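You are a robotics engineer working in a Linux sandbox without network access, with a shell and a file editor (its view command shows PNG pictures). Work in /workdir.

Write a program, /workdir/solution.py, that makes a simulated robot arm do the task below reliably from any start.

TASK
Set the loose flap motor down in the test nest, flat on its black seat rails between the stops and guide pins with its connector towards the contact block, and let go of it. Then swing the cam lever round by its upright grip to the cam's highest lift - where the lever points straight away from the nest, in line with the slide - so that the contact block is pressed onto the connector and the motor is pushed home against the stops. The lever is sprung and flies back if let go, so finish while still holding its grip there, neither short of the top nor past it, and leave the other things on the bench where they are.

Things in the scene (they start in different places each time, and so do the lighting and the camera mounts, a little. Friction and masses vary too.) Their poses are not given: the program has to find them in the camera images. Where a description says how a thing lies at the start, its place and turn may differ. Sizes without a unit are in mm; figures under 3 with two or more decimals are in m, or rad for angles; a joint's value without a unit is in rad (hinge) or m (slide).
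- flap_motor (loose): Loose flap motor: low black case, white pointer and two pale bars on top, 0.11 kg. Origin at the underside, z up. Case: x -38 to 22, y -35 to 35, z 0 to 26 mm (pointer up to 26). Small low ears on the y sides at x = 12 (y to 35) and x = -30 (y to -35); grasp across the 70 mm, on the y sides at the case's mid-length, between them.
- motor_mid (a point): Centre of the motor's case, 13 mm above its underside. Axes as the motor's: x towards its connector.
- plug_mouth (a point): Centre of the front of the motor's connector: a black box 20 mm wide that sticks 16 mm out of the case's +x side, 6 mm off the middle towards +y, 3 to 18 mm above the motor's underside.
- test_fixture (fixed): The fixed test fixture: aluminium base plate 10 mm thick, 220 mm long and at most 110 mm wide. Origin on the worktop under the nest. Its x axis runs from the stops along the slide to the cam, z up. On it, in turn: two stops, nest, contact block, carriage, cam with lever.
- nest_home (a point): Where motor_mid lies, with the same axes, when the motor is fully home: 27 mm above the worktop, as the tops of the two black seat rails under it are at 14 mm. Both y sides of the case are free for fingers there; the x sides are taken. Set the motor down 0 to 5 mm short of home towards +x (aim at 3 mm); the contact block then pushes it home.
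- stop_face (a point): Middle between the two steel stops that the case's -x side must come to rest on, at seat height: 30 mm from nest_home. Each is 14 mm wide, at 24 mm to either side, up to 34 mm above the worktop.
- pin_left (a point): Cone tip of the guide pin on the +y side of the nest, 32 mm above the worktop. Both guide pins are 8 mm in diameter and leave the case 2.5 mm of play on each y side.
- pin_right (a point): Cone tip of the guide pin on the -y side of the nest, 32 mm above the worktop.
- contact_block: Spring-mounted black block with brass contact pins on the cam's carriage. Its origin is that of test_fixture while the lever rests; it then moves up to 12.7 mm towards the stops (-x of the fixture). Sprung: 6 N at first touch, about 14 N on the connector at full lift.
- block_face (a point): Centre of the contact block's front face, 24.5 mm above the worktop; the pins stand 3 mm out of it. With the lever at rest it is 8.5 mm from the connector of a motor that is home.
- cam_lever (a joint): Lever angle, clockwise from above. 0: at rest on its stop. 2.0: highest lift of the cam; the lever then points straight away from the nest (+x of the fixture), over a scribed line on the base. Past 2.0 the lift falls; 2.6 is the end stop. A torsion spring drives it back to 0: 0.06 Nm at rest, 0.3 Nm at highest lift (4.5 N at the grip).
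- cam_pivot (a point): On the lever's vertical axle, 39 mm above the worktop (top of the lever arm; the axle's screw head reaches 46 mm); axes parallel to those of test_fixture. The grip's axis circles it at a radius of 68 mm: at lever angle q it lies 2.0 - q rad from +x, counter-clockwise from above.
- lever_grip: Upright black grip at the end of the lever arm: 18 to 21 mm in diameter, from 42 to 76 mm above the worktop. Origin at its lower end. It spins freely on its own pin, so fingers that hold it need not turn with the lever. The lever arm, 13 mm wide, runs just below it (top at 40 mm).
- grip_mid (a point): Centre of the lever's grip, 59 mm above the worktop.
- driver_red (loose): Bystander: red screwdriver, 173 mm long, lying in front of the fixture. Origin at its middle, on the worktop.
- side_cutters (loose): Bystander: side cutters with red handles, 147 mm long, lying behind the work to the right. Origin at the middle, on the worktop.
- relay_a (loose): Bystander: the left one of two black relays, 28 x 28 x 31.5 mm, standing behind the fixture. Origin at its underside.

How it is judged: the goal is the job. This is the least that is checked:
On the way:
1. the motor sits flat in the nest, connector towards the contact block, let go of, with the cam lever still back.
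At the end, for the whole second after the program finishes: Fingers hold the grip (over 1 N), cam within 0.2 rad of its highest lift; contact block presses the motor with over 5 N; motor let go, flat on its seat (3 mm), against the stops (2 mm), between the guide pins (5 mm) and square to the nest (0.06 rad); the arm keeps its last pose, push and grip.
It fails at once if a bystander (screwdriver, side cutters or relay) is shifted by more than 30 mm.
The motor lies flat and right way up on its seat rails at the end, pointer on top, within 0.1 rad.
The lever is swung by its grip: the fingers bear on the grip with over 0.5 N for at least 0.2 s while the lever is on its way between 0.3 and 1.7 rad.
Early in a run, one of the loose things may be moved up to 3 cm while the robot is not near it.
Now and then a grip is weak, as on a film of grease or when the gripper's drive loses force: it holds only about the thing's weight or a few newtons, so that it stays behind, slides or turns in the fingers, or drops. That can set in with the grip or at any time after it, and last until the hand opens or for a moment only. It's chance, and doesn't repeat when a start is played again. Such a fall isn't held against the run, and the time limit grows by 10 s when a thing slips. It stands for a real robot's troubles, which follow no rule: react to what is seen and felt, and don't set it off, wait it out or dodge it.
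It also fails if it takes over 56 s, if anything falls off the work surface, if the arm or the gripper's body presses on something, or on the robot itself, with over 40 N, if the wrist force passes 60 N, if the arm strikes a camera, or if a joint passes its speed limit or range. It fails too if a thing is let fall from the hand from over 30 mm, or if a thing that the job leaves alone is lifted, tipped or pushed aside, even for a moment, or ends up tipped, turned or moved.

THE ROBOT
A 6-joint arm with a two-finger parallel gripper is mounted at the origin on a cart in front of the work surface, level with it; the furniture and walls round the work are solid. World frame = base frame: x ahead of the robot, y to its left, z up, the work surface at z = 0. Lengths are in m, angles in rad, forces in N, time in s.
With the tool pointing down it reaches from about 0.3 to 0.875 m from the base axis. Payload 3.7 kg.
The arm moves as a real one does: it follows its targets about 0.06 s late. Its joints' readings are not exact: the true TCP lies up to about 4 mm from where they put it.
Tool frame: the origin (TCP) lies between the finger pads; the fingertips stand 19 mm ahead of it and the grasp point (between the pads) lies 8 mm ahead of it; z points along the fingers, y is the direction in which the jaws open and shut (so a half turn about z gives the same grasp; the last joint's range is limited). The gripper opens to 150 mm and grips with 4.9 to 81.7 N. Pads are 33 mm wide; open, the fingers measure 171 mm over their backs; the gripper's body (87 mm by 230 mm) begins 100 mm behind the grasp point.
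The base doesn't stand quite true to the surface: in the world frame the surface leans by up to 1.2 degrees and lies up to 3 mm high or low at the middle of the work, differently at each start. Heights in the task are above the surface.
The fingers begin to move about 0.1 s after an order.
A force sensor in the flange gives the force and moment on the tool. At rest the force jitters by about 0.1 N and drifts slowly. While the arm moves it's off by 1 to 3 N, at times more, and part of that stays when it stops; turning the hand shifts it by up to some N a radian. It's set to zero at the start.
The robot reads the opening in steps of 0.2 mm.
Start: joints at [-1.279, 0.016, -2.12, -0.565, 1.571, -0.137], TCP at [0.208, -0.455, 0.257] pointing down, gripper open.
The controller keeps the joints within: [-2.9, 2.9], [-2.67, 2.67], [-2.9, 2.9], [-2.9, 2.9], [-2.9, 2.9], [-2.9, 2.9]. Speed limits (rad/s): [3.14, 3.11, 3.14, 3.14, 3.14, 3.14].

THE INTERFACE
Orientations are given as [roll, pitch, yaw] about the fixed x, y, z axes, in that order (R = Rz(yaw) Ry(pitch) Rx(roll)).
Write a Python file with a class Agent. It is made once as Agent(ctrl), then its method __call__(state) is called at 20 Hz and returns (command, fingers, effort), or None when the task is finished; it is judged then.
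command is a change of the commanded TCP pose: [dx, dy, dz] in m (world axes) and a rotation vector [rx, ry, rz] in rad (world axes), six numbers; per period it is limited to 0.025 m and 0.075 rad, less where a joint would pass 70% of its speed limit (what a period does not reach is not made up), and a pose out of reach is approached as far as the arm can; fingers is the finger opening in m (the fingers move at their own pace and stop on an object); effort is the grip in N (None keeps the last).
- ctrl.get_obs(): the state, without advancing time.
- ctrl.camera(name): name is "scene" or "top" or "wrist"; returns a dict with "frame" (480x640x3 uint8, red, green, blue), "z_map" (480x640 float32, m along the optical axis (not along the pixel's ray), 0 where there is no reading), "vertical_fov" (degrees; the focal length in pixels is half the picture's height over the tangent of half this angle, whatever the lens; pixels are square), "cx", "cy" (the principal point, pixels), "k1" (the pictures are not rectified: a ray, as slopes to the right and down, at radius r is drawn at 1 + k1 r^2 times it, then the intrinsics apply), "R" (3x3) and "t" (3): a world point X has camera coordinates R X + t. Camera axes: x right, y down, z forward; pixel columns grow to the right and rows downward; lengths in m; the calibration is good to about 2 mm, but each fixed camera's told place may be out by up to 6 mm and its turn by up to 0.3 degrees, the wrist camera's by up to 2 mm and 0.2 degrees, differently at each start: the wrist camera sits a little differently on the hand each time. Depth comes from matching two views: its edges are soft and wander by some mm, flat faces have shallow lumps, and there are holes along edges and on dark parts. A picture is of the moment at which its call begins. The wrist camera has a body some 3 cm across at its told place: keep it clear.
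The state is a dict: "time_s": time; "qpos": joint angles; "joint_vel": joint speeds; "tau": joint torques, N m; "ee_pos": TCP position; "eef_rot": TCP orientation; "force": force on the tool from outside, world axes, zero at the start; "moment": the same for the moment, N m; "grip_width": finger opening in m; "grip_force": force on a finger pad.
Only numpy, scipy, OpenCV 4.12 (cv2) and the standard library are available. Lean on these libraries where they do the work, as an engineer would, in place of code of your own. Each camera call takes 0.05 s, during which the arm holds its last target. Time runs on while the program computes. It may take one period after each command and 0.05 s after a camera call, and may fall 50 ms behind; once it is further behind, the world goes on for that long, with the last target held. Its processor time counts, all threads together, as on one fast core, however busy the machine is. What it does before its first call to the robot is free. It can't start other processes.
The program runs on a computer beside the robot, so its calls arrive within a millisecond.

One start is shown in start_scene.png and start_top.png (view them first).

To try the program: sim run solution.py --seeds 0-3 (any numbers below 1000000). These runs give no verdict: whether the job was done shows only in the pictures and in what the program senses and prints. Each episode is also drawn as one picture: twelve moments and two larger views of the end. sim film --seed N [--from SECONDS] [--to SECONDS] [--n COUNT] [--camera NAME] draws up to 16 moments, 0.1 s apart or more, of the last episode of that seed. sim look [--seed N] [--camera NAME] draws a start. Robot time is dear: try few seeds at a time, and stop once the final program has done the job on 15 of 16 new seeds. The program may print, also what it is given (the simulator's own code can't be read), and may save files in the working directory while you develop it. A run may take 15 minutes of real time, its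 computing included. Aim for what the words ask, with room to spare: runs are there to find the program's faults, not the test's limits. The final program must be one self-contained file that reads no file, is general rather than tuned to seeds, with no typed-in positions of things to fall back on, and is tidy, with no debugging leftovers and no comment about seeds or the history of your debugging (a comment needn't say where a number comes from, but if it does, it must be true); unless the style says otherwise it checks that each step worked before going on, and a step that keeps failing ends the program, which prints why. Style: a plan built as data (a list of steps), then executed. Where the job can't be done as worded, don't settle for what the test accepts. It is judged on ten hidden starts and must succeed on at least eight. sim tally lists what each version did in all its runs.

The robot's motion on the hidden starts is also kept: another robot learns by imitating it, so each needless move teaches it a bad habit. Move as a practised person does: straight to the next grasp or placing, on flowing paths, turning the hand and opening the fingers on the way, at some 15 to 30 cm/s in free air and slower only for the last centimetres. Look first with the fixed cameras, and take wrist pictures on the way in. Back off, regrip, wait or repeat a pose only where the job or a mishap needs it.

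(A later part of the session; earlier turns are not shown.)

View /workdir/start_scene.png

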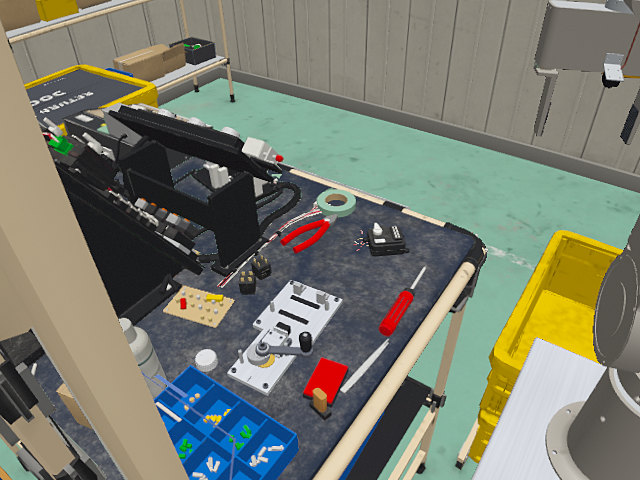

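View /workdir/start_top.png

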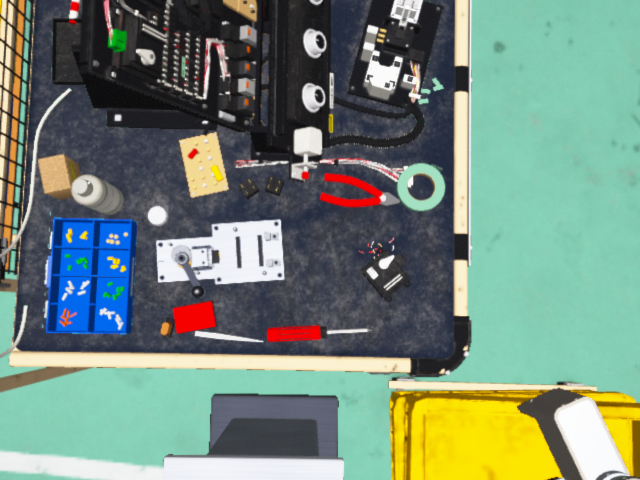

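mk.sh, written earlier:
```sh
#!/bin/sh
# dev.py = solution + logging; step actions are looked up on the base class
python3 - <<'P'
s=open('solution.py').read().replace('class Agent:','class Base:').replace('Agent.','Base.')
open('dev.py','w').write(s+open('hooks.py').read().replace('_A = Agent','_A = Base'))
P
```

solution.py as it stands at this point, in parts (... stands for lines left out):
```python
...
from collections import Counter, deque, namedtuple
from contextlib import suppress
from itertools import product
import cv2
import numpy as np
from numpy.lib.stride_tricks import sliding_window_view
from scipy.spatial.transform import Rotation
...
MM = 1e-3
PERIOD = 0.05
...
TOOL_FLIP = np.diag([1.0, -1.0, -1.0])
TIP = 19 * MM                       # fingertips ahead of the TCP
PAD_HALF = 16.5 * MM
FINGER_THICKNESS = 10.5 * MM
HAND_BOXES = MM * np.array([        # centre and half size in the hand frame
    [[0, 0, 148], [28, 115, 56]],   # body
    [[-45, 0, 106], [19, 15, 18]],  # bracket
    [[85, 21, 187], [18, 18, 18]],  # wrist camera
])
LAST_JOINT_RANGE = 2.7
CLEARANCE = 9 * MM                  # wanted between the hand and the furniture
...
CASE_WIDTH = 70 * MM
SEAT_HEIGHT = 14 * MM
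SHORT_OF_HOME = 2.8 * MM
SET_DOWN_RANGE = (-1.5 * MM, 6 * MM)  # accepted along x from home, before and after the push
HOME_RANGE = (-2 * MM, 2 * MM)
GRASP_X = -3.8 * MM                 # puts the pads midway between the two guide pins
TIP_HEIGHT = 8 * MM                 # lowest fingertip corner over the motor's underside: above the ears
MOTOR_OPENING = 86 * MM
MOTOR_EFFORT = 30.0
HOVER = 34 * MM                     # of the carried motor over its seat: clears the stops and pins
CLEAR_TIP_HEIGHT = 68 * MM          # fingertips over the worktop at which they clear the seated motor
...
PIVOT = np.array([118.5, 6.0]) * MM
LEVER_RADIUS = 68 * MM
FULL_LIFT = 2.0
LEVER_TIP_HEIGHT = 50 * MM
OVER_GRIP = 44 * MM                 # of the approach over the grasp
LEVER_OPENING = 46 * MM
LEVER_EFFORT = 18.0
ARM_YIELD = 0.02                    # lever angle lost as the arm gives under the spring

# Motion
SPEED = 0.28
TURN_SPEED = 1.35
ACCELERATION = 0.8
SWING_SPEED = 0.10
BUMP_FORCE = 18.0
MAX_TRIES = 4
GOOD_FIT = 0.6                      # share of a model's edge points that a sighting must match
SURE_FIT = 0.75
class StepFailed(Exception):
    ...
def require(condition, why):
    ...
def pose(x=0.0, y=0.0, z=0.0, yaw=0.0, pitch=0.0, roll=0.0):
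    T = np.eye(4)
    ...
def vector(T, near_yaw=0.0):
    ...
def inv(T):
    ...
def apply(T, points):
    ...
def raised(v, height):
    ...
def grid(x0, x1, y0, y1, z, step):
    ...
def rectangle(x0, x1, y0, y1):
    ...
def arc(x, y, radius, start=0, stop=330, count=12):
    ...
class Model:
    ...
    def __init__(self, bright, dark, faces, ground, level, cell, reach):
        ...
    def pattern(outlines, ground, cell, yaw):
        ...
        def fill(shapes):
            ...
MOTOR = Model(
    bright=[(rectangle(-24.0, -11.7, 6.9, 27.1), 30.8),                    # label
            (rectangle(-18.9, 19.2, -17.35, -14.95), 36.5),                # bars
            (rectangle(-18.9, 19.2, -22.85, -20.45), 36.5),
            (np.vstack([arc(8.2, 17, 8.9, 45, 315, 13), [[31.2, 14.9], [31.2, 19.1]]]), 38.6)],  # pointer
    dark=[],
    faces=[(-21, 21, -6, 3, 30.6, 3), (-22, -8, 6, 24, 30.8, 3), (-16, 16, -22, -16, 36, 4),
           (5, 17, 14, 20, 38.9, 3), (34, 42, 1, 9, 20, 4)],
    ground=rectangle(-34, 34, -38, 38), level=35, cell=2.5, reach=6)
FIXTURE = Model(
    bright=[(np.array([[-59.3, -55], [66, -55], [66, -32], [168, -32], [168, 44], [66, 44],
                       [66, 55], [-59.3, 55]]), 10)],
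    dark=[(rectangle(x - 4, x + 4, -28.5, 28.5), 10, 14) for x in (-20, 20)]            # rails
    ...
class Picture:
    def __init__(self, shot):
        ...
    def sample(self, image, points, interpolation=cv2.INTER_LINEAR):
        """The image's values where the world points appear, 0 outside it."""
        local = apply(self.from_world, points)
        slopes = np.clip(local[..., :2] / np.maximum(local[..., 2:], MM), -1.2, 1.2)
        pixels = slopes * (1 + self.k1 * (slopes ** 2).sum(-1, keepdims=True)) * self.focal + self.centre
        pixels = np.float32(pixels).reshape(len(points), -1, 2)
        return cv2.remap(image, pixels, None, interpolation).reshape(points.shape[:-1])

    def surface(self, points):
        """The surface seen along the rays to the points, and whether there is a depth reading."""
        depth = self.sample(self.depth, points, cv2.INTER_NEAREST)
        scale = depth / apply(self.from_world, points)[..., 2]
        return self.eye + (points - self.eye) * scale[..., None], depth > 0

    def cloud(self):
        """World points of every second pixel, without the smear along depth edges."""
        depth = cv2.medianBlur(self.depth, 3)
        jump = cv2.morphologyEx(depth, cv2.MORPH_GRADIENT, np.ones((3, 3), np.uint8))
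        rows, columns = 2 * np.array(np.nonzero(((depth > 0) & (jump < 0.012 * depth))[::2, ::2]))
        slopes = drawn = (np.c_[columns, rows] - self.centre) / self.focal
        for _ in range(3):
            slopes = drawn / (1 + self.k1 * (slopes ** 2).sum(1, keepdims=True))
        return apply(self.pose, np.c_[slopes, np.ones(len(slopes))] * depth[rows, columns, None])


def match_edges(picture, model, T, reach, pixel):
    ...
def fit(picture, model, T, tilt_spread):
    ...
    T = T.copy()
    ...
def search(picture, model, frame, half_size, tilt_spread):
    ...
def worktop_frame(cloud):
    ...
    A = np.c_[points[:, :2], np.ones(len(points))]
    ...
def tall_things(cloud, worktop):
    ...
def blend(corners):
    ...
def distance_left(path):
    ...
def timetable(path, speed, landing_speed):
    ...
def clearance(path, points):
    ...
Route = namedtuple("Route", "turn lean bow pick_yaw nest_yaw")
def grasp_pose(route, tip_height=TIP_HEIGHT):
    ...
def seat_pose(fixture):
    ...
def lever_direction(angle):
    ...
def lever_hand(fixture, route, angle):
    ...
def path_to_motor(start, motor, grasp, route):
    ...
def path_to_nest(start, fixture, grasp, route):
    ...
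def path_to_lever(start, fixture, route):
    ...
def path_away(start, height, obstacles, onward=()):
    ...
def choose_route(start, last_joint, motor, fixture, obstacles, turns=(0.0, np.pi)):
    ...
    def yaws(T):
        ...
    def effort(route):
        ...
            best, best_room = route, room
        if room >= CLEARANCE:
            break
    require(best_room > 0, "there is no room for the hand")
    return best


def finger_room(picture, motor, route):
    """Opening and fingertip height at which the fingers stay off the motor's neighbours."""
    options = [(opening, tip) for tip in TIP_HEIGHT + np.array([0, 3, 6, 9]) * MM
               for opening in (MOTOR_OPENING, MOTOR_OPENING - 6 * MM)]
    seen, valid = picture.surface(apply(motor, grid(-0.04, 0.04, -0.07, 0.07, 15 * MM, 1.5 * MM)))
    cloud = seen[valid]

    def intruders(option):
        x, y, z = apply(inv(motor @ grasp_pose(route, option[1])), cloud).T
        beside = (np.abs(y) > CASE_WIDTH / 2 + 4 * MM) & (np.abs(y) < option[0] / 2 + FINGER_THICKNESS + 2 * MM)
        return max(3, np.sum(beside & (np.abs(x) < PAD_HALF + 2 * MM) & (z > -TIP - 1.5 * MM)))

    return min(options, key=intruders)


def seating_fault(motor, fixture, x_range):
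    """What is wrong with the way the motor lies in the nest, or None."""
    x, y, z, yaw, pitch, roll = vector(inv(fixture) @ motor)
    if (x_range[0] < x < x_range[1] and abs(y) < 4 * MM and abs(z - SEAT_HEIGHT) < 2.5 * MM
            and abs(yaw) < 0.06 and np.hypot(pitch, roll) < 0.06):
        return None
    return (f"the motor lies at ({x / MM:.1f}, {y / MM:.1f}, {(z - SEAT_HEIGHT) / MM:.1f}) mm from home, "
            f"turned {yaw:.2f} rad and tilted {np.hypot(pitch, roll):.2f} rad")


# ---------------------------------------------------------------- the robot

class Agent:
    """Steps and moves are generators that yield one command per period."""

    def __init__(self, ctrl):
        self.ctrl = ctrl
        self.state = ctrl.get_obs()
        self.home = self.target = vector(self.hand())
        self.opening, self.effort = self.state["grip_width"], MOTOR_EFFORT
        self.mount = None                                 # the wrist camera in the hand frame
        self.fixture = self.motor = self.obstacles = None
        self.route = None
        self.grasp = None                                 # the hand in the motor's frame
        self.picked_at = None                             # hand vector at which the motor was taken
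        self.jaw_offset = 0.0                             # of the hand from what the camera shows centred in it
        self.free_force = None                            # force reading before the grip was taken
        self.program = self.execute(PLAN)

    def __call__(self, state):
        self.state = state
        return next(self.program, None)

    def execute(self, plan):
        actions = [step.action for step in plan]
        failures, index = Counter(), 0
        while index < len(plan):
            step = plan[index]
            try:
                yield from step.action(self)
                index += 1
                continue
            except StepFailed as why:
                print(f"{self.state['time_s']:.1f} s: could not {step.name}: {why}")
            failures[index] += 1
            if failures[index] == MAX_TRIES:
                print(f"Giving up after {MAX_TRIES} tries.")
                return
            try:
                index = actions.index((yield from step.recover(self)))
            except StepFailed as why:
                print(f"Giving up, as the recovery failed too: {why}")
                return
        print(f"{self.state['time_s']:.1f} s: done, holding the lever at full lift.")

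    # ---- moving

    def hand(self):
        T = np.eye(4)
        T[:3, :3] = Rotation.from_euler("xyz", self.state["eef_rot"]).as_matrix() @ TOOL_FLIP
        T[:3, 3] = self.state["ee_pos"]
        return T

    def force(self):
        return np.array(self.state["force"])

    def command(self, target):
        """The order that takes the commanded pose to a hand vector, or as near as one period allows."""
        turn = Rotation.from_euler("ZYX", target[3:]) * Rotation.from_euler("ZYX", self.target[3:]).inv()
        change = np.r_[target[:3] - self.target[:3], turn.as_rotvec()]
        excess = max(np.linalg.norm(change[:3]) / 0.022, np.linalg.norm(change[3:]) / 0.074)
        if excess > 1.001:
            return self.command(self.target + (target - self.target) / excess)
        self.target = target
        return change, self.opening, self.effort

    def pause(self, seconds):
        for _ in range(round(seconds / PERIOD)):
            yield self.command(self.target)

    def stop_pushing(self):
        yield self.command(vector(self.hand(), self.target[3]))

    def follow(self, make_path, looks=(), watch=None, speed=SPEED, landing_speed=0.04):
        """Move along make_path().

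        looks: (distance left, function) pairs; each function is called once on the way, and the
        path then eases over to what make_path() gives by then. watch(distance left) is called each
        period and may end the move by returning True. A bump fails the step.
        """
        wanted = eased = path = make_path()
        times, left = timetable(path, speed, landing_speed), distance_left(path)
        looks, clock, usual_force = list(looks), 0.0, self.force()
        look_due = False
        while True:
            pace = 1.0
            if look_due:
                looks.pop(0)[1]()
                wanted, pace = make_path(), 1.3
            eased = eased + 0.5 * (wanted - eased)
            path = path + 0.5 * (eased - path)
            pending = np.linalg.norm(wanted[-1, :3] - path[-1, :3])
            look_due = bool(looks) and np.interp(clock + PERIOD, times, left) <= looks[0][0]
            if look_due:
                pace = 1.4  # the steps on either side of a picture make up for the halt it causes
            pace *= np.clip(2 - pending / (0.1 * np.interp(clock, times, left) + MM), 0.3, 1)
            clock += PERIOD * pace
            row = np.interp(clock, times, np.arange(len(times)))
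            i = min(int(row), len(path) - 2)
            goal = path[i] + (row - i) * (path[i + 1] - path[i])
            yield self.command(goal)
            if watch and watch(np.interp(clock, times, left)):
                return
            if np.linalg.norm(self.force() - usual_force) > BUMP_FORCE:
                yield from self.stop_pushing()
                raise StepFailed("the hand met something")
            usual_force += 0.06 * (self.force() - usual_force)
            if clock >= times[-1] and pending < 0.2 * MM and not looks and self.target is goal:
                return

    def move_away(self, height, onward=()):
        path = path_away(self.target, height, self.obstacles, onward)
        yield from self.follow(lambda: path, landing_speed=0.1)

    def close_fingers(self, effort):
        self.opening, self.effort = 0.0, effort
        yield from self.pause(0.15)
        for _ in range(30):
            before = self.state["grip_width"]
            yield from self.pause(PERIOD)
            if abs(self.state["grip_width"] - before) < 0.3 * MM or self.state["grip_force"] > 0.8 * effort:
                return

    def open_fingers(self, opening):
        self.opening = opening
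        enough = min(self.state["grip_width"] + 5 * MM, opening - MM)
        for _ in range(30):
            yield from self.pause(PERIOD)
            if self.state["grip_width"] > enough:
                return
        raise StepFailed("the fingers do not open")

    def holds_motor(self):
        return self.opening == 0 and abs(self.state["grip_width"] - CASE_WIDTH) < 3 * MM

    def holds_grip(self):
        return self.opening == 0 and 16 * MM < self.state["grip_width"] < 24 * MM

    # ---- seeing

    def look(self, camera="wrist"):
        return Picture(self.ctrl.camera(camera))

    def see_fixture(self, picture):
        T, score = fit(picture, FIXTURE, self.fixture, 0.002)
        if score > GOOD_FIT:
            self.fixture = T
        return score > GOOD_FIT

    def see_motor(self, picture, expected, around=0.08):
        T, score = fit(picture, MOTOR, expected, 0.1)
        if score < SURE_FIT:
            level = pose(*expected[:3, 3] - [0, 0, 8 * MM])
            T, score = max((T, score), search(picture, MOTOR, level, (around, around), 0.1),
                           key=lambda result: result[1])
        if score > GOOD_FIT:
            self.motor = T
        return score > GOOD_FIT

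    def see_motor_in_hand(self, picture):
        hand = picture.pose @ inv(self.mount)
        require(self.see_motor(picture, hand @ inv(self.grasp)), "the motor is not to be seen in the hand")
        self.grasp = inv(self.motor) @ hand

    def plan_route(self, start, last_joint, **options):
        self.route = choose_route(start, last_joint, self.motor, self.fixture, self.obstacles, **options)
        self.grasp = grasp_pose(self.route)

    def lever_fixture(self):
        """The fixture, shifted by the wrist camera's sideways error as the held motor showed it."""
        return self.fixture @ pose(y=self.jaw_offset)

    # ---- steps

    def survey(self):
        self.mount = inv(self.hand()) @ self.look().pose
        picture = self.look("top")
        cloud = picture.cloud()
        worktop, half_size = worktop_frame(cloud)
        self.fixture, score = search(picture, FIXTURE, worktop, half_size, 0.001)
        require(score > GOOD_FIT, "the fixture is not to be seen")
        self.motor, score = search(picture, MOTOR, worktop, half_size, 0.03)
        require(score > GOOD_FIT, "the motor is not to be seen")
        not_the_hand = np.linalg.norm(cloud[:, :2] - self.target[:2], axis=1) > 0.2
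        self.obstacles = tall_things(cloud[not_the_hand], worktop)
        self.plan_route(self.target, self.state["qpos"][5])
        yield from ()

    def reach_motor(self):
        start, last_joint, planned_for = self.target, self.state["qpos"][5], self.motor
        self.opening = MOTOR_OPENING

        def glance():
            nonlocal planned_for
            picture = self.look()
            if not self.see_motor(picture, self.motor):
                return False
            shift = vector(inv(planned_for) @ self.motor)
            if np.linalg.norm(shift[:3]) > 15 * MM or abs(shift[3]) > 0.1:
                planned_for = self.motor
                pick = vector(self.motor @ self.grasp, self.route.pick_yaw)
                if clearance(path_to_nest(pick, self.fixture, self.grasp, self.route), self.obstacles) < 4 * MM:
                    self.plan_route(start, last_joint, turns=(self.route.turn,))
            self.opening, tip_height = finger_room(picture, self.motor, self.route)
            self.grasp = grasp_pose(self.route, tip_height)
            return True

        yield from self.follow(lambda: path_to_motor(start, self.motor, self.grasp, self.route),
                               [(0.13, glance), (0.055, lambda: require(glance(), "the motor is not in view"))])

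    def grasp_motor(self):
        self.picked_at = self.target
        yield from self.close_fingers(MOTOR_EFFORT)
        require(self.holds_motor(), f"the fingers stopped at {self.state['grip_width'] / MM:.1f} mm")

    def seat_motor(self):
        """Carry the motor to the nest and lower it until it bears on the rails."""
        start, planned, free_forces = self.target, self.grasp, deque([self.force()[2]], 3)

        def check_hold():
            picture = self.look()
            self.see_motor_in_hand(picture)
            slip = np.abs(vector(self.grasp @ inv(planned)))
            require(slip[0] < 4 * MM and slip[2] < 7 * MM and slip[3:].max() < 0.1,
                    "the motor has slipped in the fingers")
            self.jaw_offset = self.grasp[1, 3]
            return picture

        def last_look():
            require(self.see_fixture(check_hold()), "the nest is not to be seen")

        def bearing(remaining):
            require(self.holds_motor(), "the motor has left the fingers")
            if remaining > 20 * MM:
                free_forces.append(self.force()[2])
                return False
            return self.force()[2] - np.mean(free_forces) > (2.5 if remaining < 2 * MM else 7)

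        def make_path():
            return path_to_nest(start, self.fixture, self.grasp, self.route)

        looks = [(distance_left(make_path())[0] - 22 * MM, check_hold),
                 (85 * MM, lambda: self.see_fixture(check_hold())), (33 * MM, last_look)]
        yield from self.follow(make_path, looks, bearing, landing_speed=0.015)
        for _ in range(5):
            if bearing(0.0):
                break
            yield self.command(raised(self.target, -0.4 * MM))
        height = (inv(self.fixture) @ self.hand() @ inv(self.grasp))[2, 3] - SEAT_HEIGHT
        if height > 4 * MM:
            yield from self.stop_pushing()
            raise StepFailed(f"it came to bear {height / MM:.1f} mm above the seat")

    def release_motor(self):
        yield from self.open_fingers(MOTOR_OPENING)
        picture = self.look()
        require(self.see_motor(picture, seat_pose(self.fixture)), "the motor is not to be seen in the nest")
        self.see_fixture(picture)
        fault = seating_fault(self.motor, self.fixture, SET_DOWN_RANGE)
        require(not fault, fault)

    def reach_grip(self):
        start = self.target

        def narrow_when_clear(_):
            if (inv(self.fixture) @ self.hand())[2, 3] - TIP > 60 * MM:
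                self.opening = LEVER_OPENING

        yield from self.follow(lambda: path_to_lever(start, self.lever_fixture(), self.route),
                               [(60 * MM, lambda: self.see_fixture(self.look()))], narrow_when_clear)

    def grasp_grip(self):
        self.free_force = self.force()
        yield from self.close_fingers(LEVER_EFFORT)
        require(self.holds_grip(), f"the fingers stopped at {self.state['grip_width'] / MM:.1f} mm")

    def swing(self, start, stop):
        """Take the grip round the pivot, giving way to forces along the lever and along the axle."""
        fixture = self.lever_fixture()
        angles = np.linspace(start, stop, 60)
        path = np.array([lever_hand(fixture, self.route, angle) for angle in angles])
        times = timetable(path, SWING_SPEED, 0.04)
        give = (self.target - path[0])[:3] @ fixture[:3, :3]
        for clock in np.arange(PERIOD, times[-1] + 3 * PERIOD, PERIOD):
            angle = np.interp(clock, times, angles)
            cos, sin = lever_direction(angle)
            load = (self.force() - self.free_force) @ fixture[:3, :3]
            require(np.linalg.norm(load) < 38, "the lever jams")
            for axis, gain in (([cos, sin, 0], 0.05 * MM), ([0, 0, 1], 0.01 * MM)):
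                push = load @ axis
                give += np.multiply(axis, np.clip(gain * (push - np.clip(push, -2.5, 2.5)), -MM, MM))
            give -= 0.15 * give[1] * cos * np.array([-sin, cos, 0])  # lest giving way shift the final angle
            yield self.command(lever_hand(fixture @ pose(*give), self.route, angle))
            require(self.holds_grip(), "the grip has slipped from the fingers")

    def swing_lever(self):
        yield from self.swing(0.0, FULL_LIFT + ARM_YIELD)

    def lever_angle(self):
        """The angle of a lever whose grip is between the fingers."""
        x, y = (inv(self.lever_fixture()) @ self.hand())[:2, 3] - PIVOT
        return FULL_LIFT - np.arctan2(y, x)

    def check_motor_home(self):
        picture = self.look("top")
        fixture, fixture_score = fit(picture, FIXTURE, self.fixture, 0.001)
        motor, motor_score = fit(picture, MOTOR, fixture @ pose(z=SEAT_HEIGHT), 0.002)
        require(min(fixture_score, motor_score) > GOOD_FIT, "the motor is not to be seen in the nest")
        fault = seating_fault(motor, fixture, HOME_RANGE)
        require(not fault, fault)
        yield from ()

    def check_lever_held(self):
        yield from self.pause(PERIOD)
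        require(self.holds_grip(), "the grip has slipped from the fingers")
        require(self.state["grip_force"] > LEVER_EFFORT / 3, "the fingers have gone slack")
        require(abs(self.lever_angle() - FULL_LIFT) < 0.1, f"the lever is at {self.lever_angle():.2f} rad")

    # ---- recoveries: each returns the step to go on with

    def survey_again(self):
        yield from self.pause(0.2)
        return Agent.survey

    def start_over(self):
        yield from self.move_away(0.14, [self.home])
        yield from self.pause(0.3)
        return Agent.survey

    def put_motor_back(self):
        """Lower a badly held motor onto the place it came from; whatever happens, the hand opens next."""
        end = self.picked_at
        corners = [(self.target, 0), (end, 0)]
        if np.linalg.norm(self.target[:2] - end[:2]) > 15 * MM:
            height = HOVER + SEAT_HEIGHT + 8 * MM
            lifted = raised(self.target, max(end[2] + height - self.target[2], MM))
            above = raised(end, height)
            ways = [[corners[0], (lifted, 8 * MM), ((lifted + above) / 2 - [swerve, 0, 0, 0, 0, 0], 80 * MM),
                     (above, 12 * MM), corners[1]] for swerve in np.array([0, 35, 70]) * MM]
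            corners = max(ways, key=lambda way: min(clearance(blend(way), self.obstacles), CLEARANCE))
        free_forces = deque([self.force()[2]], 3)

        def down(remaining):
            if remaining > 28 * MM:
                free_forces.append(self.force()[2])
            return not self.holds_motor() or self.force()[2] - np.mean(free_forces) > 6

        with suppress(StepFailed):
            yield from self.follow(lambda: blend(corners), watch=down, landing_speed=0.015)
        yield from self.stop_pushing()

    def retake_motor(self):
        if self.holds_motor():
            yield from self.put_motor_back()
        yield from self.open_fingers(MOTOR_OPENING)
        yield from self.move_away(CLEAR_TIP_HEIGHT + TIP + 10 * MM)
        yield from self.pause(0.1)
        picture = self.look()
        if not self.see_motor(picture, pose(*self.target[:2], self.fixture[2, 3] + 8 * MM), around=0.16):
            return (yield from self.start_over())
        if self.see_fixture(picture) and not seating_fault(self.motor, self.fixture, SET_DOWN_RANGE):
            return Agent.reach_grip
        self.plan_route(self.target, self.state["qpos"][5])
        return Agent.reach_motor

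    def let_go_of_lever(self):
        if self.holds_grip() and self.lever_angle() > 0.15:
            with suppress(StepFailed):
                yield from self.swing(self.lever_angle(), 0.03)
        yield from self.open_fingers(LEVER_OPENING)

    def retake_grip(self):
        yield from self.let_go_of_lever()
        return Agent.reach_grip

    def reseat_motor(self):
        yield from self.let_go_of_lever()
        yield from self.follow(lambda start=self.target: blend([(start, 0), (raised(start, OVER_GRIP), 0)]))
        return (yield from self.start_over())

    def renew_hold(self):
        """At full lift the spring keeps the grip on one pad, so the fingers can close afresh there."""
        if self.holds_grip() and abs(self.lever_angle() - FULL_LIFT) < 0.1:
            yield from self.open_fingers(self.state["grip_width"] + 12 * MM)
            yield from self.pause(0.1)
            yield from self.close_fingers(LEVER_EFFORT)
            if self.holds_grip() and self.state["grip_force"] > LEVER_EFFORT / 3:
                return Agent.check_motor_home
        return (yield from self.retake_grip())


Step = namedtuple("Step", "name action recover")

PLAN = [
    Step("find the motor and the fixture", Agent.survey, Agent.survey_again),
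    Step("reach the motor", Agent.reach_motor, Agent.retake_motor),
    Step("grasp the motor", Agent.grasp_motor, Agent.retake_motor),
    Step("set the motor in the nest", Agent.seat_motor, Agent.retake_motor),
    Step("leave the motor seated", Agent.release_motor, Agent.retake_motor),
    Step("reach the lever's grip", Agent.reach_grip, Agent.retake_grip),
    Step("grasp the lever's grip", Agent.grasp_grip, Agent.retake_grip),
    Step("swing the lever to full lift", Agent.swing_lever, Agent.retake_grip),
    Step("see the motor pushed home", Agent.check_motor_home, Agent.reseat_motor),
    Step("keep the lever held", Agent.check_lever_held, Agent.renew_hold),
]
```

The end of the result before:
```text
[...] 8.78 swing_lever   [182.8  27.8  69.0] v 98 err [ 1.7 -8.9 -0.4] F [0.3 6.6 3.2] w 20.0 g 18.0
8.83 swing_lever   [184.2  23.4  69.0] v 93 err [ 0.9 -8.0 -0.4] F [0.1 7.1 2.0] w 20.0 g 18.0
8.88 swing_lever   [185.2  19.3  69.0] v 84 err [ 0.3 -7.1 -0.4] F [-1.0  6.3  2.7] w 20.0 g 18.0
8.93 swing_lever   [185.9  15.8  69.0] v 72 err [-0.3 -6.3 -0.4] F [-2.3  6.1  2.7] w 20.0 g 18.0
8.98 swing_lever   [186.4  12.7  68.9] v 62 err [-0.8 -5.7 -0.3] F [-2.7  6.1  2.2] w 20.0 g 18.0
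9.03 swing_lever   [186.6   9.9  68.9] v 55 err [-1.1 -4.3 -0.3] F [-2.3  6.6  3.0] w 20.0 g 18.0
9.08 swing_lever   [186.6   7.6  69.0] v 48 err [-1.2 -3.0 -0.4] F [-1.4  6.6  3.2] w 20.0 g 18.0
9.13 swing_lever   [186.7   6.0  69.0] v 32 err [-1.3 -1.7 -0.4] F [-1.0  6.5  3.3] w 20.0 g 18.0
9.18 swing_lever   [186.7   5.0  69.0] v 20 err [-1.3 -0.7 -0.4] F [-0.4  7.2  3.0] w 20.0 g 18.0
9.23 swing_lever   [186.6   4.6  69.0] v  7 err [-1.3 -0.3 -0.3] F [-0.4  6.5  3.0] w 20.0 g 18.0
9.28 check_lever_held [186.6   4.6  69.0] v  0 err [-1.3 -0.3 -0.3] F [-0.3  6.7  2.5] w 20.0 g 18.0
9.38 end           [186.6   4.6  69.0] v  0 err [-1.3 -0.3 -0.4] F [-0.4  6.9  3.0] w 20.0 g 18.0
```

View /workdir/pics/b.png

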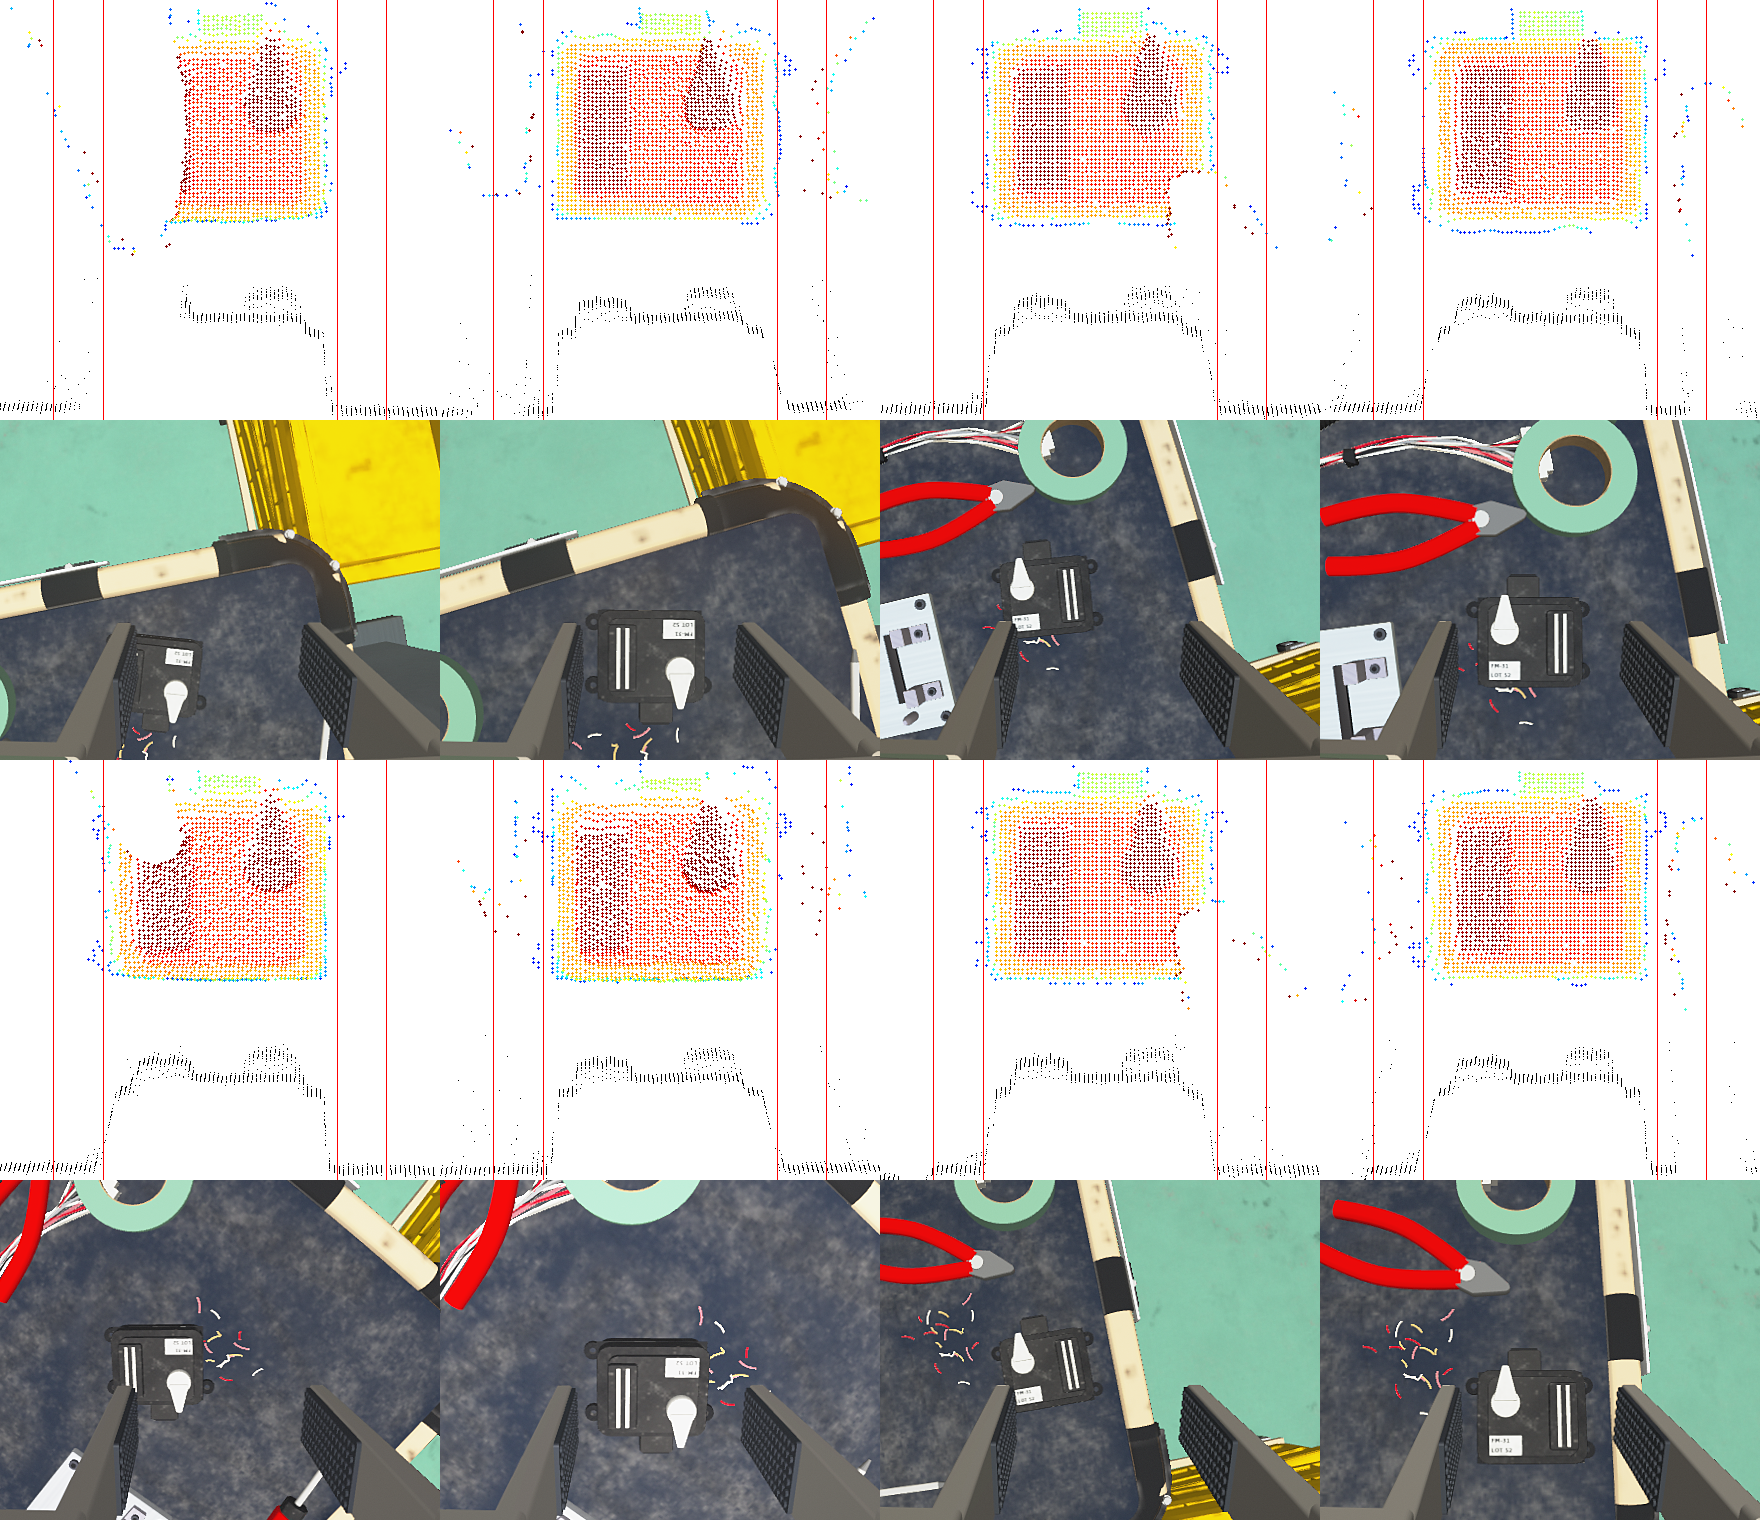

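```bash
cd /workdir; python3 - <<'E'
s=open('solution.py').read()
def rep(a,b):
    global s
    assert s.count(a)==1,a
    s=s.replace(a,b)
def between(a,b,new):
    global s
    i=s.index(a); j=s.index(b,i) if b else len(s)
    s=s[:i]+new+s[j:]
between("    def surface(self, points):","        slopes = drawn =",'''    def crisp_depth(self, steepest):
        """The depth map without the smear along its edges; steepest is a share of the depth per 3 pixels."""
        depth = cv2.medianBlur(self.depth, 3)
        jump = cv2.morphologyEx(depth, cv2.MORPH_GRADIENT, np.ones((3, 3), np.uint8))
        return depth * (jump < steepest * depth)

    def surface(self, points, depth_map=None):
        """The surface seen along the rays to the points, and whether there is a depth reading."""
        depth = self.sample(self.depth if depth_map is None else depth_map, points, cv2.INTER_NEAREST)
        scale = depth / apply(self.from_world, points)[..., 2]
        return self.eye + (points - self.eye) * scale[..., None], depth > 0

    def cloud(self):
        """World points of every second pixel."""
        depth = self.crisp_depth(0.012)
        rows, columns = 2 * np.array(np.nonzero(depth[::2, ::2]))
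''')
between("def finger_room(","    def intruders",'''def surroundings(picture, motor):
    """World points of what lies round the motor."""
    rays = apply(motor, grid(-0.04, 0.04, -0.07, 0.07, 15 * MM, 1.5 * MM))
    seen, valid = picture.surface(rays, picture.crisp_depth(0.016))
    return seen[valid & (apply(inv(motor), seen)[..., 2] < 40 * MM)]


def finger_room(cloud, motor, route):
    """Opening and fingertip height at which the fingers stay off the motor's neighbours."""
    options = [(opening, tip) for tip in TIP_HEIGHT + np.array([0, 3, 6, 9]) * MM
               for opening in (MOTOR_OPENING, MOTOR_OPENING - 6 * MM)]

''')
rep("        self.opening = MOTOR_OPENING\n\n        def glance","        self.opening, nearby = MOTOR_OPENING, []\n\n        def glance")
rep("            self.opening, tip_height = finger_room(picture, self.motor, self.route)","            nearby.append(surroundings(picture, self.motor))\n            self.opening, tip_height = finger_room(np.vstack(nearby), self.motor, self.route)")
rep("abs(z - SEAT_HEIGHT) < 2.5 * MM","z - SEAT_HEIGHT < 2.5 * MM")
rep("ARM_YIELD = 0.02                    # lever angle lost as the arm gives under the spring\n","")
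rep("FULL_LIFT + ARM_YIELD","FULL_LIFT")
rep("(2.5 if remaining < 2 * MM else 7)","(1.5 if remaining < MM else 7)")
rep("raised(self.target, -0.4 * MM)","raised(self.target, -0.3 * MM)")
open('solution.py','w').write(s)
E
cat > faults.py <<'E'

_B = Agent
FAULTS = %s
class Agent(_B):
    fault=None; left=0; done=False
    def __call__(s, st):
        out=_B.__call__(s, st)
        if out is None or s.fixture is None: return out
        if s.fault is None:
            key=min({0:(508,-48),1:(517,-36),2:(497,-79),3:(516,-83),4:(526,-28),5:(510,-82),6:(501,-16),7:(506,-69)}.items(),key=lambda kv:np.linalg.norm(s.fixture[:2,3]*1e3-kv[1]))[0]
            s.fault=FAULTS[key]; print('  FAULT',s.fault)
        kind,arg=s.fault; d=np.linalg.norm(st['ee_pos'][:2]-s.fixture[:2,3])
        if not s.done:
            if kind=='drop' and s.name=='seat_motor' and d<arg: s.left=6; s.done=True
            if kind=='slip' and s.name=='seat_motor' and d<arg:
                s.grasp=s.grasp; s.done=True; s.fake=True
            if kind=='lever' and s.name=='swing_lever' and s.lever_angle()>arg: s.left=8; s.done=True
        if s.left:
            s.left-=1; return out[0],(0.074 if kind=='drop' else 0.06),out[2]
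        return out
    def see_motor_in_hand(s,p):
        _B.see_motor_in_hand(s,p)
        if getattr(s,'fake',0): s.fake=0; raise StepFailed('INJECTED slip')
    def holds_grip(s):
        if s.fault and s.fault[0]=='slack' and not s.done and s.name in('check_lever_held',):
            s.done=True; return False
        return _B.holds_grip(s)
E
./mk.sh; python3 -c "
open('devf.py','w').write(open('dev.py').read()+open('faults.py').read()%repr({0:('drop',1),1:('drop',.15),2:('drop',.09),3:('slip',.15),4:('drop',.04),5:('lever',.9),6:('slack',0),7:('drop',.07)}))"; sim run devf.py --seeds 0-7 | grep -v -E ' fix |  grasp '
```

```text
seed 0: stopped at 4.33 s: the program stopped with an error, or used up its computing time (4.33 s, 0.38 s of it while the program computed)
  peaks (forces smoothed over 0.04 s; joint_speed as a share of its limit): {'wrist_N': 3.53, 'joint_speed': 0.34}
  printed:
    Traceback (most recent call last):
      File "/workdir/devf.py", line 983, in __call__
        out=_B.__call__(s, st)
      File "/workdir/devf.py", line 961, in __call__
        out=_A.__call__(s, st)
      File "/workdir/devf.py", line 553, in __call__
        return next(self.program, None)
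      File "/workdir/devf.py", line 571, in execute
        index = actions.index((yield from step.recover(self)))
                               ^^^^^^^^^^^^^^^^^^^^^^^^^^^^^
      File "/workdir/devf.py", line 891, in retake_motor
        if not self.see_motor(picture, pose(*self.target[:2], self.fixture[2, 3] + 8 * MM), around=0.16):
               ~~~~~~~~~~~~~~^^^^^^^^^^^^^^^^^^^^^^^^^^^^^^^^^^^^^^^^^^^^^^^^^^^^^^^^^^^^^^^^^^^^^^^^^^^
    TypeError: Agent.see_motor() got an unexpected keyword argument 'around'
      0.00 > reach_motor
      FAULT ('drop', 1)
       1.78 mot 481.2 -296.4 1.9 150.5 0.1 -0.5 True | rel 
       2.08 mot 480.9 -296.4 1.9 150.5 -0.3 -0.8 True | rel 
      2.73 > grasp_motor
      2.98 > seat_motor
    3.2 s: could not set the motor in the nest: the motor has left the fingers
seed 1: stopped at 5.23 s: the program stopped with an error, or used up its computing time (5.23 s, 0.08 s of it while the program computed)
  peaks (forces smoothed over 0.04 s; joint_speed as a share of its limit): {'wrist_N': 3.25, 'joint_speed': 0.51}
  printed:
    Traceback (most recent call last):
      File "/workdir/devf.py", line 983, in __call__
        out=_B.__call__(s, st)
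      File "/workdir/devf.py", line 961, in __call__
        out=_A.__call__(s, st)
      File "/workdir/devf.py", line 553, in __call__
        return next(self.program, None)
      File "/workdir/devf.py", line 571, in execute
        index = actions.index((yield from step.recover(self)))
                               ^^^^^^^^^^^^^^^^^^^^^^^^^^^^^
      File "/workdir/devf.py", line 891, in retake_motor
        if not self.see_motor(picture, pose(*self.target[:2], self.fixture[2, 3] + 8 * MM), around=0.16):
               ~~~~~~~~~~~~~~^^^^^^^^^^^^^^^^^^^^^^^^^^^^^^^^^^^^^^^^^^^^^^^^^^^^^^^^^^^^^^^^^^^^^^^^^^^
    TypeError: Agent.see_motor() got an unexpected keyword argument 'around'
      0.00 > reach_motor
      FAULT ('drop', 0.15)
       1.88 mot 522.4 -243.7 1.9 -119.1 -0.8 -1.4 True | rel 
       2.18 mot 522.7 -244.3 1.8 -119.0 -0.8 -0.5 True | rel 
      2.83 > grasp_motor
      3.08 > seat_motor
       3.33 mot 520.0 -242.7 15.5 -118.8 -0.5 -1.3 True | rel 
    4.3 s: could not set the motor in the nest: the motor has left the fingers
seed 2: stopped at 4.69 s: the program stopped with an error, or used up its computing time (4.69 s, 0.14 s of it while the program computed)
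  peaks (forces smoothed over 0.04 s; joint_speed as a share of its limit): {'wrist_N': 3.46, 'joint_speed': 0.26}
  printed:
    Traceback (most recent call last):
      File "/workdir/devf.py", line 983, in __call__
        out=_B.__call__(s, st)
      File "/workdir/devf.py", line 961, in __call__
        out=_A.__call__(s, st)
      File "/workdir/devf.py", line 553, in __call__
        return next(self.program, None)
      File "/workdir/devf.py", line 571, in execute
        index = actions.index((yield from step.recover(self)))
                               ^^^^^^^^^^^^^^^^^^^^^^^^^^^^^
      File "/workdir/devf.py", line 891, in retake_motor
        if not self.see_motor(picture, pose(*self.target[:2], self.fixture[2, 3] + 8 * MM), around=0.16):
               ~~~~~~~~~~~~~~^^^^^^^^^^^^^^^^^^^^^^^^^^^^^^^^^^^^^^^^^^^^^^^^^^^^^^^^^^^^^^^^^^^^^^^^^^^
    TypeError: Agent.see_motor() got an unexpected keyword argument 'around'
      0.00 > reach_motor
      FAULT ('drop', 0.09)
       1.44 mot 449.5 -271.7 -2.4 91.2 -1.2 0.5 True | rel 
       1.74 mot 449.6 -272.0 -2.2 91.2 -1.0 -0.7 True | rel 
      2.39 > grasp_motor
      2.64 > seat_motor
       2.89 mot 446.8 -270.0 12.0 91.1 -0.9 -0.4 True | rel 
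       3.64 mot 483.0 -130.9 47.9 87.4 -0.8 -0.1 True | rel 
    3.7 s: could not set the motor in the nest: the motor has left the fingers
seed 3: stopped at 6.93 s: the program stopped with an error, or used up its computing time (6.93 s, 0.13 s of it while the program computed)
  peaks (forces smoothed over 0.04 s; joint_speed as a share of its limit): {'wrist_N': 4.73, 'joint_speed': 0.45}
  printed:
    Traceback (most recent call last):
      File "/workdir/devf.py", line 983, in __call__
        out=_B.__call__(s, st)
      File "/workdir/devf.py", line 961, in __call__
        out=_A.__call__(s, st)
      File "/workdir/devf.py", line 553, in __call__
        return next(self.program, None)
      File "/workdir/devf.py", line 571, in execute
        index = actions.index((yield from step.recover(self)))
                               ^^^^^^^^^^^^^^^^^^^^^^^^^^^^^
      File "/workdir/devf.py", line 891, in retake_motor
        if not self.see_motor(picture, pose(*self.target[:2], self.fixture[2, 3] + 8 * MM), around=0.16):
               ~~~~~~~~~~~~~~^^^^^^^^^^^^^^^^^^^^^^^^^^^^^^^^^^^^^^^^^^^^^^^^^^^^^^^^^^^^^^^^^^^^^^^^^^^
    TypeError: Agent.see_motor() got an unexpected keyword argument 'around'
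      0.00 > reach_motor
      FAULT ('slip', 0.15)
       1.68 mot 526.2 -278.6 -1.3 135.9 0.6 -1.5 True | rel 
       1.98 mot 526.1 -278.8 -1.4 136.0 0.9 -1.2 True | rel 
      2.63 > grasp_motor
      2.88 > seat_motor
       3.13 mot 523.6 -277.7 12.6 135.9 0.4 -1.4 True | rel 
       3.83 mot 519.0 -144.0 45.5 105.8 -0.0 -1.0 True | rel 
    3.8 s: could not set the motor in the nest: INJECTED slip
seed 4: stopped at 5.57 s: the program stopped with an error, or used up its computing time (5.57 s, 0.17 s of it while the program computed)
  peaks (forces smoothed over 0.04 s; joint_speed as a share of its limit): {'wrist_N': 4.17, 'joint_speed': 0.45}
  printed:
    Traceback (most recent call last):
      File "/workdir/devf.py", line 983, in __call__
        out=_B.__call__(s, st)
      File "/workdir/devf.py", line 961, in __call__
        out=_A.__call__(s, st)
      File "/workdir/devf.py", line 553, in __call__
        return next(self.program, None)
      File "/workdir/devf.py", line 571, in execute
        index = actions.index((yield from step.recover(self)))
                               ^^^^^^^^^^^^^^^^^^^^^^^^^^^^^
      File "/workdir/devf.py", line 891, in retake_motor
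        if not self.see_motor(picture, pose(*self.target[:2], self.fixture[2, 3] + 8 * MM), around=0.16):
               ~~~~~~~~~~~~~~^^^^^^^^^^^^^^^^^^^^^^^^^^^^^^^^^^^^^^^^^^^^^^^^^^^^^^^^^^^^^^^^^^^^^^^^^^^
    TypeError: Agent.see_motor() got an unexpected keyword argument 'around'
      0.00 > reach_motor
      FAULT ('drop', 0.04)
       1.52 mot 474.6 -290.9 5.0 73.1 0.2 1.1 True | rel 
       1.87 mot 475.1 -291.3 5.1 72.9 0.6 -0.3 True | rel 
      2.52 > grasp_motor
      2.77 > seat_motor
       3.02 mot 473.1 -290.3 18.8 73.0 0.4 0.4 True | rel 
       4.07 mot 469.3 -51.4 46.6 82.9 0.3 0.7 True | rel 
    4.5 s: could not set the motor in the nest: the motor has left the fingers
seed 5: ran (13.76 s, 0.06 s of it while the program computed)
  peaks (forces smoothed over 0.04 s; joint_speed as a share of its limit): {'wrist_N': 15.39, 'joint_speed': 0.44}
  printed:
      0.00 > reach_motor
      FAULT ('lever', 0.9)
       1.66 mot 533.2 -241.8 -1.9 -10.7 -0.2 1.2 True | rel 
       1.96 mot 533.2 -241.5 -1.8 -10.7 -0.2 1.2 True | rel 
      2.61 > grasp_motor
      2.86 > seat_motor
       3.11 mot 532.7 -241.9 12.5 -10.7 -0.1 1.7 True | rel 
       4.11 mot 520.3 -141.1 46.8 50.0 -0.9 0.1 True | rel 
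       4.71 mot 514.4 -86.3 48.9 83.8 -0.4 -0.2 True | rel 
      5.71 > release_motor
       5.91 mot 512.0 -80.4 14.7 86.7 -0.9 0.6 True | rel 2.3 -0.4 13.8 0.0 -0.0 0.7
       seat 2.3 -0.5 13.9 0.1 -0.0 0.6
      5.91 > reach_grip
      7.51 > grasp_grip
      7.81 > swing_lever
    8.8 s: could not swing the lever to full lift: the grip has slipped from the fingers
      8.81 > reach_grip
      10.36 > grasp_grip
      10.66 > swing_lever
       seat 0.3 -1.3 11.6 0.0 -0.0 -0.0
      12.36 > check_lever_held
    12.5 s: done, holding the lever at full lift.
      12.46 > end
      log 6196962
seed 6: ran (11.15 s)
  peaks (forces smoothed over 0.04 s; joint_speed as a share of its limit): {'wrist_N': 15.15, 'joint_speed': 0.46}
  printed:
      0.00 > reach_motor
      FAULT ('slack', 0)
       1.75 mot 541.2 -188.7 5.5 127.3 -0.8 0.9 True | rel 
       2.05 mot 541.8 -188.6 5.5 127.3 -0.3 -0.0 True | rel 
      2.70 > grasp_motor
      2.95 > seat_motor
       3.20 mot 538.5 -187.9 19.0 127.2 -1.2 0.2 True | rel 
       4.00 mot 462.1 -56.9 55.2 97.7 0.0 0.2 True | rel 
       4.35 mot 497.6 -20.3 56.7 89.0 0.1 0.3 True | rel 
      5.30 > release_motor
       5.50 mot 502.5 -14.5 20.3 88.0 -0.2 0.3 True | rel 2.6 -0.7 13.9 0.0 -0.0 -0.3
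       seat 2.8 -0.6 13.9 0.2 0.1 -0.3
      5.50 > reach_grip
      7.10 > grasp_grip
      7.40 > swing_lever
       seat 0.3 -0.6 13.6 -0.2 -0.0 -0.0
      9.10 > check_lever_held
    9.2 s: could not keep the lever held: the grip has slipped from the fingers
       seat 0.3 -0.6 13.5 -0.2 0.0 0.0
    9.8 s: done, holding the lever at full lift.
      9.85 > end
      log 6194601
seed 7: stopped at 5.18 s: the program stopped with an error, or used up its computing time (5.18 s, 0.23 s of it while the program computed)
  peaks (forces smoothed over 0.04 s; joint_speed as a share of its limit): {'wrist_N': 3.52, 'joint_speed': 0.44}
  printed:
    Traceback (most recent call last):
      File "/workdir/devf.py", line 983, in __call__
        out=_B.__call__(s, st)
      File "/workdir/devf.py", line 961, in __call__
        out=_A.__call__(s, st)
      File "/workdir/devf.py", line 553, in __call__
        return next(self.program, None)
      File "/workdir/devf.py", line 571, in execute
        index = actions.index((yield from step.recover(self)))
                               ^^^^^^^^^^^^^^^^^^^^^^^^^^^^^
      File "/workdir/devf.py", line 891, in retake_motor
        if not self.see_motor(picture, pose(*self.target[:2], self.fixture[2, 3] + 8 * MM), around=0.16):
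               ~~~~~~~~~~~~~~^^^^^^^^^^^^^^^^^^^^^^^^^^^^^^^^^^^^^^^^^^^^^^^^^^^^^^^^^^^^^^^^^^^^^^^^^^^
    TypeError: Agent.see_motor() got an unexpected keyword argument 'around'
      0.00 > reach_motor
      FAULT ('drop', 0.07)
       1.52 mot 469.1 -299.8 -0.4 -0.8 -0.7 1.0 True | rel 
       1.88 mot 469.2 -299.7 -0.2 -0.9 -0.7 1.2 True | rel 
      2.52 > grasp_motor
      2.77 > seat_motor
       3.02 mot 468.9 -299.4 13.7 -0.8 -0.6 1.3 True | rel 
       4.12 mot 496.9 -126.4 49.2 66.0 -0.9 -0.3 True | rel 
    4.4 s: could not set the motor in the nest: the motor has left the fingers
seed 0 drawn, picture: /workdir/pics/film_26_0.png
seed 1 drawn, picture: /workdir/pics/film_26_1.png
seed 2 drawn, picture: /workdir/pics/film_26_2.png
seed 3 drawn, picture: /workdir/pics/film_26_3.png
seed 4 drawn, picture: /workdir/pics/film_26_4.png
seed 5 drawn, picture: /workdir/pics/film_26_5.png
seed 6 drawn, picture: /workdir/pics/film_26_6.png
seed 7 drawn, picture: /workdir/pics/film_26_7.png
8 run
```

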